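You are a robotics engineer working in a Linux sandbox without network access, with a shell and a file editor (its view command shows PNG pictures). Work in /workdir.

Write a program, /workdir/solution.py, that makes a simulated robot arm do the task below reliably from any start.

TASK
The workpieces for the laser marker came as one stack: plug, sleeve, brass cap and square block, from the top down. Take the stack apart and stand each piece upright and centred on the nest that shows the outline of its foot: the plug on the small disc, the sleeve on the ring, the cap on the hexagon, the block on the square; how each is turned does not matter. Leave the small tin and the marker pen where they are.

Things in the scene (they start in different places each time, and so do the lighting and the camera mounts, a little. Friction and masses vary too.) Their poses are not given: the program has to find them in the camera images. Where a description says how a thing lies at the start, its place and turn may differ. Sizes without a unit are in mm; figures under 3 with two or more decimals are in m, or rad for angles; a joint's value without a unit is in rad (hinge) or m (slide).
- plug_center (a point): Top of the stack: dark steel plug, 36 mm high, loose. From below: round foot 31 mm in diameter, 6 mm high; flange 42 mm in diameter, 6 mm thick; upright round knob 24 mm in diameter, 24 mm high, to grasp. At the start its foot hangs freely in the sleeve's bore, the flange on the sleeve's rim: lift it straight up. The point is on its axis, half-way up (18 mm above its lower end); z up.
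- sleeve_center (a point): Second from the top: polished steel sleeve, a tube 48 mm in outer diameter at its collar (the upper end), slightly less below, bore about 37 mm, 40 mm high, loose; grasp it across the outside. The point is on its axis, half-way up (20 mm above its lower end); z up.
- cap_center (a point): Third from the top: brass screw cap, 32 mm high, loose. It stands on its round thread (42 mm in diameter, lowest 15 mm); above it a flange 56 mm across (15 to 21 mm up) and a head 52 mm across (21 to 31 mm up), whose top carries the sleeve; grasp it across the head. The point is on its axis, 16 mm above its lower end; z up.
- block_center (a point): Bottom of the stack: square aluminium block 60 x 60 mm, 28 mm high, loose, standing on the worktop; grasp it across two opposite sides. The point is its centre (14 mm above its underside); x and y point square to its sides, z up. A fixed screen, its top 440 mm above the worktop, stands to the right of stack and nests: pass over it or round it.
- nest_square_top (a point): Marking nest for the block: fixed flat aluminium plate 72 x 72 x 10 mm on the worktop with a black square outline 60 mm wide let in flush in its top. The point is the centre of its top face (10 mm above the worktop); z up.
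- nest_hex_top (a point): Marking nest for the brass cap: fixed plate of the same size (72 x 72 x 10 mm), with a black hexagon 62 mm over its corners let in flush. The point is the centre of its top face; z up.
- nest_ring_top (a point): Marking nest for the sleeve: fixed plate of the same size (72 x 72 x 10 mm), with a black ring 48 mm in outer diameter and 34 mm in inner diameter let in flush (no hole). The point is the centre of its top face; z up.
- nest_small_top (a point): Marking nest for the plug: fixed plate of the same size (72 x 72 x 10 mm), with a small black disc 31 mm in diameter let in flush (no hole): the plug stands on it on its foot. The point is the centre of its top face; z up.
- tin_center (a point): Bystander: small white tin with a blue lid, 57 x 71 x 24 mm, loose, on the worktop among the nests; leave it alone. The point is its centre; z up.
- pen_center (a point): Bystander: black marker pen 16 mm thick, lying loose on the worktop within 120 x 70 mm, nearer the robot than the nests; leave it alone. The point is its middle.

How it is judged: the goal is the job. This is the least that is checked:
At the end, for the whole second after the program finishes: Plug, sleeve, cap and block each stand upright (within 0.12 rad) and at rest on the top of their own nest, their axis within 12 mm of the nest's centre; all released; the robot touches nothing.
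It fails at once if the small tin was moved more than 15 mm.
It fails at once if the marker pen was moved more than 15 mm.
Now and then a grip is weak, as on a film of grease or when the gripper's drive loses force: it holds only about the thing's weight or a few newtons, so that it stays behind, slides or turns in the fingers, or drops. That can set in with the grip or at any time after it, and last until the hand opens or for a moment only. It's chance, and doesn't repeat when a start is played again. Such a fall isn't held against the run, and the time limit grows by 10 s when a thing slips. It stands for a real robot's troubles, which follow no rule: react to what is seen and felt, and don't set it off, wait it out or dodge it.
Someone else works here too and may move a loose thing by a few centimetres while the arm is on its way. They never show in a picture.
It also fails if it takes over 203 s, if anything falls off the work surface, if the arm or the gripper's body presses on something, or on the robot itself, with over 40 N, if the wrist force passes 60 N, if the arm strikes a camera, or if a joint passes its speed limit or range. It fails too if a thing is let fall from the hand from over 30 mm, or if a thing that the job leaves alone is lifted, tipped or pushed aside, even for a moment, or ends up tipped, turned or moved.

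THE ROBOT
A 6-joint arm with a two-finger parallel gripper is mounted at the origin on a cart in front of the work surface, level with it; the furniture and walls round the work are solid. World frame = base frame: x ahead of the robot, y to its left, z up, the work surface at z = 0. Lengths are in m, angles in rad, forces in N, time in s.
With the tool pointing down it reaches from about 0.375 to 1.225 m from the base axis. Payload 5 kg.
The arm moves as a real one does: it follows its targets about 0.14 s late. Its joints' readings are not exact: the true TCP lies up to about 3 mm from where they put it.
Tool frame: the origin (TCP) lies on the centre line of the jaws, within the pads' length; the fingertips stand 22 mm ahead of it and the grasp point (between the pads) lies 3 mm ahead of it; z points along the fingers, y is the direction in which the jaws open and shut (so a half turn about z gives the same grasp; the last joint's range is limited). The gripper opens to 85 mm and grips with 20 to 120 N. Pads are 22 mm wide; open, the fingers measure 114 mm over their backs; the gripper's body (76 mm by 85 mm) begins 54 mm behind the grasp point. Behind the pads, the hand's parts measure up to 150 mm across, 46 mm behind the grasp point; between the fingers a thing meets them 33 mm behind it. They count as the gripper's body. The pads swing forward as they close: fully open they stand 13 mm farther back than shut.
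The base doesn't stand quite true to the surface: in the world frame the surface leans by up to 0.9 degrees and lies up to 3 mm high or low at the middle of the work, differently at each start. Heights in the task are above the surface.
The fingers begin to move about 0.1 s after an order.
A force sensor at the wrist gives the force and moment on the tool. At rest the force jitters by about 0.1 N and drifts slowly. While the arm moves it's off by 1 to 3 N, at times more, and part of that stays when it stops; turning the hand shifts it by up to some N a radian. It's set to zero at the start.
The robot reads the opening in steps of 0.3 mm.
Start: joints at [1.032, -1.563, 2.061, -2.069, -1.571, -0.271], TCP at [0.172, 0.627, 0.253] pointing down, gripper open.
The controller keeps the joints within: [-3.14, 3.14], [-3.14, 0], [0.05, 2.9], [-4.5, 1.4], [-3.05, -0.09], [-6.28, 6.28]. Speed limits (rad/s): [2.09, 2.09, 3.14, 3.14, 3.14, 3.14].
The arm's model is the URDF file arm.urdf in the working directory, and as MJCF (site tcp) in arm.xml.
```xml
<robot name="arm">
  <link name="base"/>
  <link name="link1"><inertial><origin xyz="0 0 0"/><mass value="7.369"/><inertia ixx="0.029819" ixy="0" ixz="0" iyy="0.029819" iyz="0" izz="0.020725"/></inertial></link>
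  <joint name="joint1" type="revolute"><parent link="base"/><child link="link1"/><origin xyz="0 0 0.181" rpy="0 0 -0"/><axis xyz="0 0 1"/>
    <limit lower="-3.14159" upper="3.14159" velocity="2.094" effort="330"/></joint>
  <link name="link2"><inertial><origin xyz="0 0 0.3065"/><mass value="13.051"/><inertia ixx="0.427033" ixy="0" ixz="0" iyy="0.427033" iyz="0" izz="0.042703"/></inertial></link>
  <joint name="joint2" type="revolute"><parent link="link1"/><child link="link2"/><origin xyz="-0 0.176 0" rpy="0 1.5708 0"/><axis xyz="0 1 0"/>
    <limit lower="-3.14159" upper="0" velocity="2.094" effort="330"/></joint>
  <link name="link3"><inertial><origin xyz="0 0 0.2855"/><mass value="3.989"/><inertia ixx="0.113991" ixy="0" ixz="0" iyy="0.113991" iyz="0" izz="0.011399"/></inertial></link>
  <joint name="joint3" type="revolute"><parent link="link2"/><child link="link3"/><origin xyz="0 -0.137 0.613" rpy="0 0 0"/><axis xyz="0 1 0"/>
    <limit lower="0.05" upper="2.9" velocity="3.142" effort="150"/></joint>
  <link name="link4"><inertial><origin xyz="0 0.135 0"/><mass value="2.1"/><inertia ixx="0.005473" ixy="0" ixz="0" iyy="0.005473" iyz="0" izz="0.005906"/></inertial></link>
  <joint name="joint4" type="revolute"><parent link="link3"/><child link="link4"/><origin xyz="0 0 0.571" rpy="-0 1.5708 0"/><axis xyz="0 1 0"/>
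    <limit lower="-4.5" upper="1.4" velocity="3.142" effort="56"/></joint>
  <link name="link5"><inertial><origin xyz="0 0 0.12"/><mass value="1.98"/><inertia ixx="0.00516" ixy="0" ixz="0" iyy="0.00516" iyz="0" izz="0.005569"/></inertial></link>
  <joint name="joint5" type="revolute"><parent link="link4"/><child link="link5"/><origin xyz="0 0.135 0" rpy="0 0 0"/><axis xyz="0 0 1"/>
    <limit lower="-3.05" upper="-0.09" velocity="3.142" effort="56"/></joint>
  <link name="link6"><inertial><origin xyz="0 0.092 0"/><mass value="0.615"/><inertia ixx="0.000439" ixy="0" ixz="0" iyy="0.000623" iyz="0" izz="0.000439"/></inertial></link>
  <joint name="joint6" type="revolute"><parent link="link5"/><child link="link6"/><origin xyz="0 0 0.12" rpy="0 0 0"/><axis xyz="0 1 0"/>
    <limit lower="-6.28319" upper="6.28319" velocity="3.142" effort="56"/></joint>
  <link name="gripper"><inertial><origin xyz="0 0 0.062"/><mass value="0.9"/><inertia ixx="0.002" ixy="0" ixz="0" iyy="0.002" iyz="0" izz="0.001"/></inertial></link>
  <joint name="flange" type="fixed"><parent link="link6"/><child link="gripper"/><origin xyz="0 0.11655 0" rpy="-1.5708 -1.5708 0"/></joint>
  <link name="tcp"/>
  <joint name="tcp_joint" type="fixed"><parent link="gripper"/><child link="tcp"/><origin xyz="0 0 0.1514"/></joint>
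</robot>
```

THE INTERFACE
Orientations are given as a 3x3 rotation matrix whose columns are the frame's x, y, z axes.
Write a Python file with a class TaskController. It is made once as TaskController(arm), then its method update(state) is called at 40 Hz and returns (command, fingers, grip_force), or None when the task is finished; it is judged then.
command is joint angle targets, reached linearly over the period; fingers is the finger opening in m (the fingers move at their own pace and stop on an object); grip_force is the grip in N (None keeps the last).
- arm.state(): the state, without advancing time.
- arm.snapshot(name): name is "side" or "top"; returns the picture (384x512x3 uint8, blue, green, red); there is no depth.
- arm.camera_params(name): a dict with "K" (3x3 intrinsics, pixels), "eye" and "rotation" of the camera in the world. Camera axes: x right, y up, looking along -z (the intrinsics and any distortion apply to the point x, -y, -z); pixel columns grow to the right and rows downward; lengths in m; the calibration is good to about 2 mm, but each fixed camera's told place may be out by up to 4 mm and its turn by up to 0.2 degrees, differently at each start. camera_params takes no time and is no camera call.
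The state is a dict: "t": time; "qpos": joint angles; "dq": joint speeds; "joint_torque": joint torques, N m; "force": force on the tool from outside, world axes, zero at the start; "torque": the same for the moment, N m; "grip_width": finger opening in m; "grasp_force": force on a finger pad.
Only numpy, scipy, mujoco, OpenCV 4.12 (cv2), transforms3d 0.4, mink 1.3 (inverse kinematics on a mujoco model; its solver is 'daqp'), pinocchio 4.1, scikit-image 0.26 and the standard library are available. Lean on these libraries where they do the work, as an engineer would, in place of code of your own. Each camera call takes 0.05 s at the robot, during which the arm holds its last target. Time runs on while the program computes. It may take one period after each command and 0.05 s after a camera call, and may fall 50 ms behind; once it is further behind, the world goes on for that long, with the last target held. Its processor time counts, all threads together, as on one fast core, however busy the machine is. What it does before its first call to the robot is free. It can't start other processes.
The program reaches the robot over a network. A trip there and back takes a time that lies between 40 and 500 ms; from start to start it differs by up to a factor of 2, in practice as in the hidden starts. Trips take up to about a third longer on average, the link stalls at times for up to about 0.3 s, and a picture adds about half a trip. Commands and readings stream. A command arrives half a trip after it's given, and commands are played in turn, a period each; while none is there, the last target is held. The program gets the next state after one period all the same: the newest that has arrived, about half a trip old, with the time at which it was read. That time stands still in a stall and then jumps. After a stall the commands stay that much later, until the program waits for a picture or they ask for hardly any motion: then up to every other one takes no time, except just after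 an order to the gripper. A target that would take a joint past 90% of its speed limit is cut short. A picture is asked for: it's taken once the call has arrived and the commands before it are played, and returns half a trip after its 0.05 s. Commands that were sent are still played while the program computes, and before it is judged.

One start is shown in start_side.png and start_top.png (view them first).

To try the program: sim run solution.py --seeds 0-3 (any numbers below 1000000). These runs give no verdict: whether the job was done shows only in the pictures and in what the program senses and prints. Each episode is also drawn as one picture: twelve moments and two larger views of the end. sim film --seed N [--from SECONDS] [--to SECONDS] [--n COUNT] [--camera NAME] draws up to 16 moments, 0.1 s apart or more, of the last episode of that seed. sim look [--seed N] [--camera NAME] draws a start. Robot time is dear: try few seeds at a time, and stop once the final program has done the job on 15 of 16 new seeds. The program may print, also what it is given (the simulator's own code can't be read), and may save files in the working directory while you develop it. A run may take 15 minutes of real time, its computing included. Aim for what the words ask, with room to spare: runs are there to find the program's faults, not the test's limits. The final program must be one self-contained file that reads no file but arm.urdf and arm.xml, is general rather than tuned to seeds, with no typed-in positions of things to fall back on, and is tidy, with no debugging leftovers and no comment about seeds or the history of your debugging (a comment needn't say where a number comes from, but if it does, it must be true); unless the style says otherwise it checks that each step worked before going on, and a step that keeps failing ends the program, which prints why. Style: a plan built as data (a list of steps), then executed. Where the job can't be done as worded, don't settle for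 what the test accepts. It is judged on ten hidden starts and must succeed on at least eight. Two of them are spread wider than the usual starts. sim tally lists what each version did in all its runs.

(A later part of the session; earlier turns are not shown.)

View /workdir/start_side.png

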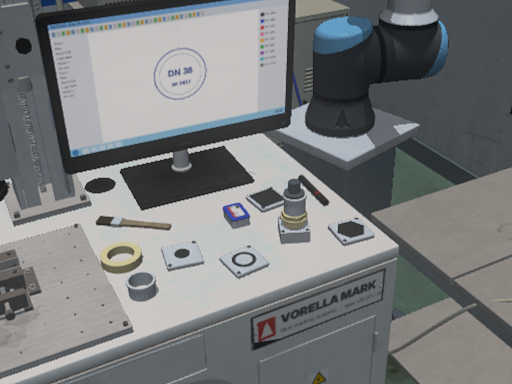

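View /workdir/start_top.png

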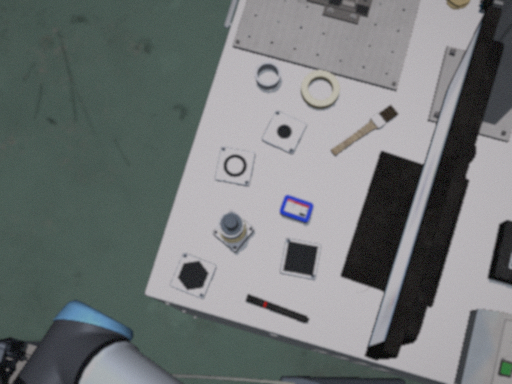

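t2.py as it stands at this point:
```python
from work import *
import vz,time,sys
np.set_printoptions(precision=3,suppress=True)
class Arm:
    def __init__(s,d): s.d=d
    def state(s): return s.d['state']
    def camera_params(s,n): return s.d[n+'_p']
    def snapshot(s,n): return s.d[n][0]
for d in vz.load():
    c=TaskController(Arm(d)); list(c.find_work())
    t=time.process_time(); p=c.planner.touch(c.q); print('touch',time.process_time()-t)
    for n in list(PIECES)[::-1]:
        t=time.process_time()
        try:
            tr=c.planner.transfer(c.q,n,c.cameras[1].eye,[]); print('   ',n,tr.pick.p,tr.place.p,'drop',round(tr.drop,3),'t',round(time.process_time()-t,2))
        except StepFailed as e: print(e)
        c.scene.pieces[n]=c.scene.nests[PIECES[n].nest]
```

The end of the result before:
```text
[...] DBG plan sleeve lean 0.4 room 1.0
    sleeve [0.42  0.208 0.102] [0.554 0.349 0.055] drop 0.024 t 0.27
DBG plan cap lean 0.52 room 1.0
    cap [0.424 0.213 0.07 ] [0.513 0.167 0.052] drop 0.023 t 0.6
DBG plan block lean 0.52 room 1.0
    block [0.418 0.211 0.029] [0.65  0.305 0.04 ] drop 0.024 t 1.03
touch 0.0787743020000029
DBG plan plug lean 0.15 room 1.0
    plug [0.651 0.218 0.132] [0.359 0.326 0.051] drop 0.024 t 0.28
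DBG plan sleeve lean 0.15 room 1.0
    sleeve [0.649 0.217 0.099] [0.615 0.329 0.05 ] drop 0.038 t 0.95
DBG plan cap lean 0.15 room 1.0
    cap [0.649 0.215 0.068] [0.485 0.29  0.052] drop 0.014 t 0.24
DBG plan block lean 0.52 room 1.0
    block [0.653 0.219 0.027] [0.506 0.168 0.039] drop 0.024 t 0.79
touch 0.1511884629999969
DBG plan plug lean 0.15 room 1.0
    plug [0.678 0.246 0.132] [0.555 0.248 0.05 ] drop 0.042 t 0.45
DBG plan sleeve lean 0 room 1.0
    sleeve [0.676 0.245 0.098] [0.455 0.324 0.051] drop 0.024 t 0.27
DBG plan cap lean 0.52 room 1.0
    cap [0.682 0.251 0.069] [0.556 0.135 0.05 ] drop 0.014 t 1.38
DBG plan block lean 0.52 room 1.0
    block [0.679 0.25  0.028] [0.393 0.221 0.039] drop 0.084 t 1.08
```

```bash
cd /workdir; cat > t3.py <<'E'
from t2 import *
E
sed -i 's/^for d in vz.load():/for d in vz.load() if __name__=="__main__" else []:/' t2.py
cat >> t3.py <<'E'
R=[]
for d in vz.load()[:6]:
    c=TaskController(Arm(d)); list(c.find_work()); p,h=c.scene.screen
    top,side=c.views
    # display's bottom edge from both cameras, in the screen box frame
    ims=[]
    for v in c.views:
        im=cv2.resize((255*(v.image/255)**.6).astype(np.uint8),None,fx=2,fy=2,interpolation=cv2.INTER_CUBIC)
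        for y,col in((0,(0,0,255)),(-.02,(0,255,0))):
            pts=p.apply([[-.42,.05+y,.22],[-.42,.05+y,-.12],[.1,.05+y,-.12],[.1,.05+y,.22]])
            cv2.polylines(im,[((v.camera.project(pts)+.5)*2).astype(np.int32)],True,col)
        ims.append(im)
    R.append(np.hstack([ims[0][:,600:],ims[1][:,:700]]))
cv2.imwrite('a.png',np.vstack([R[1],R[3]]))
E
python t3.py >/dev/null
```

View /workdir/a.png

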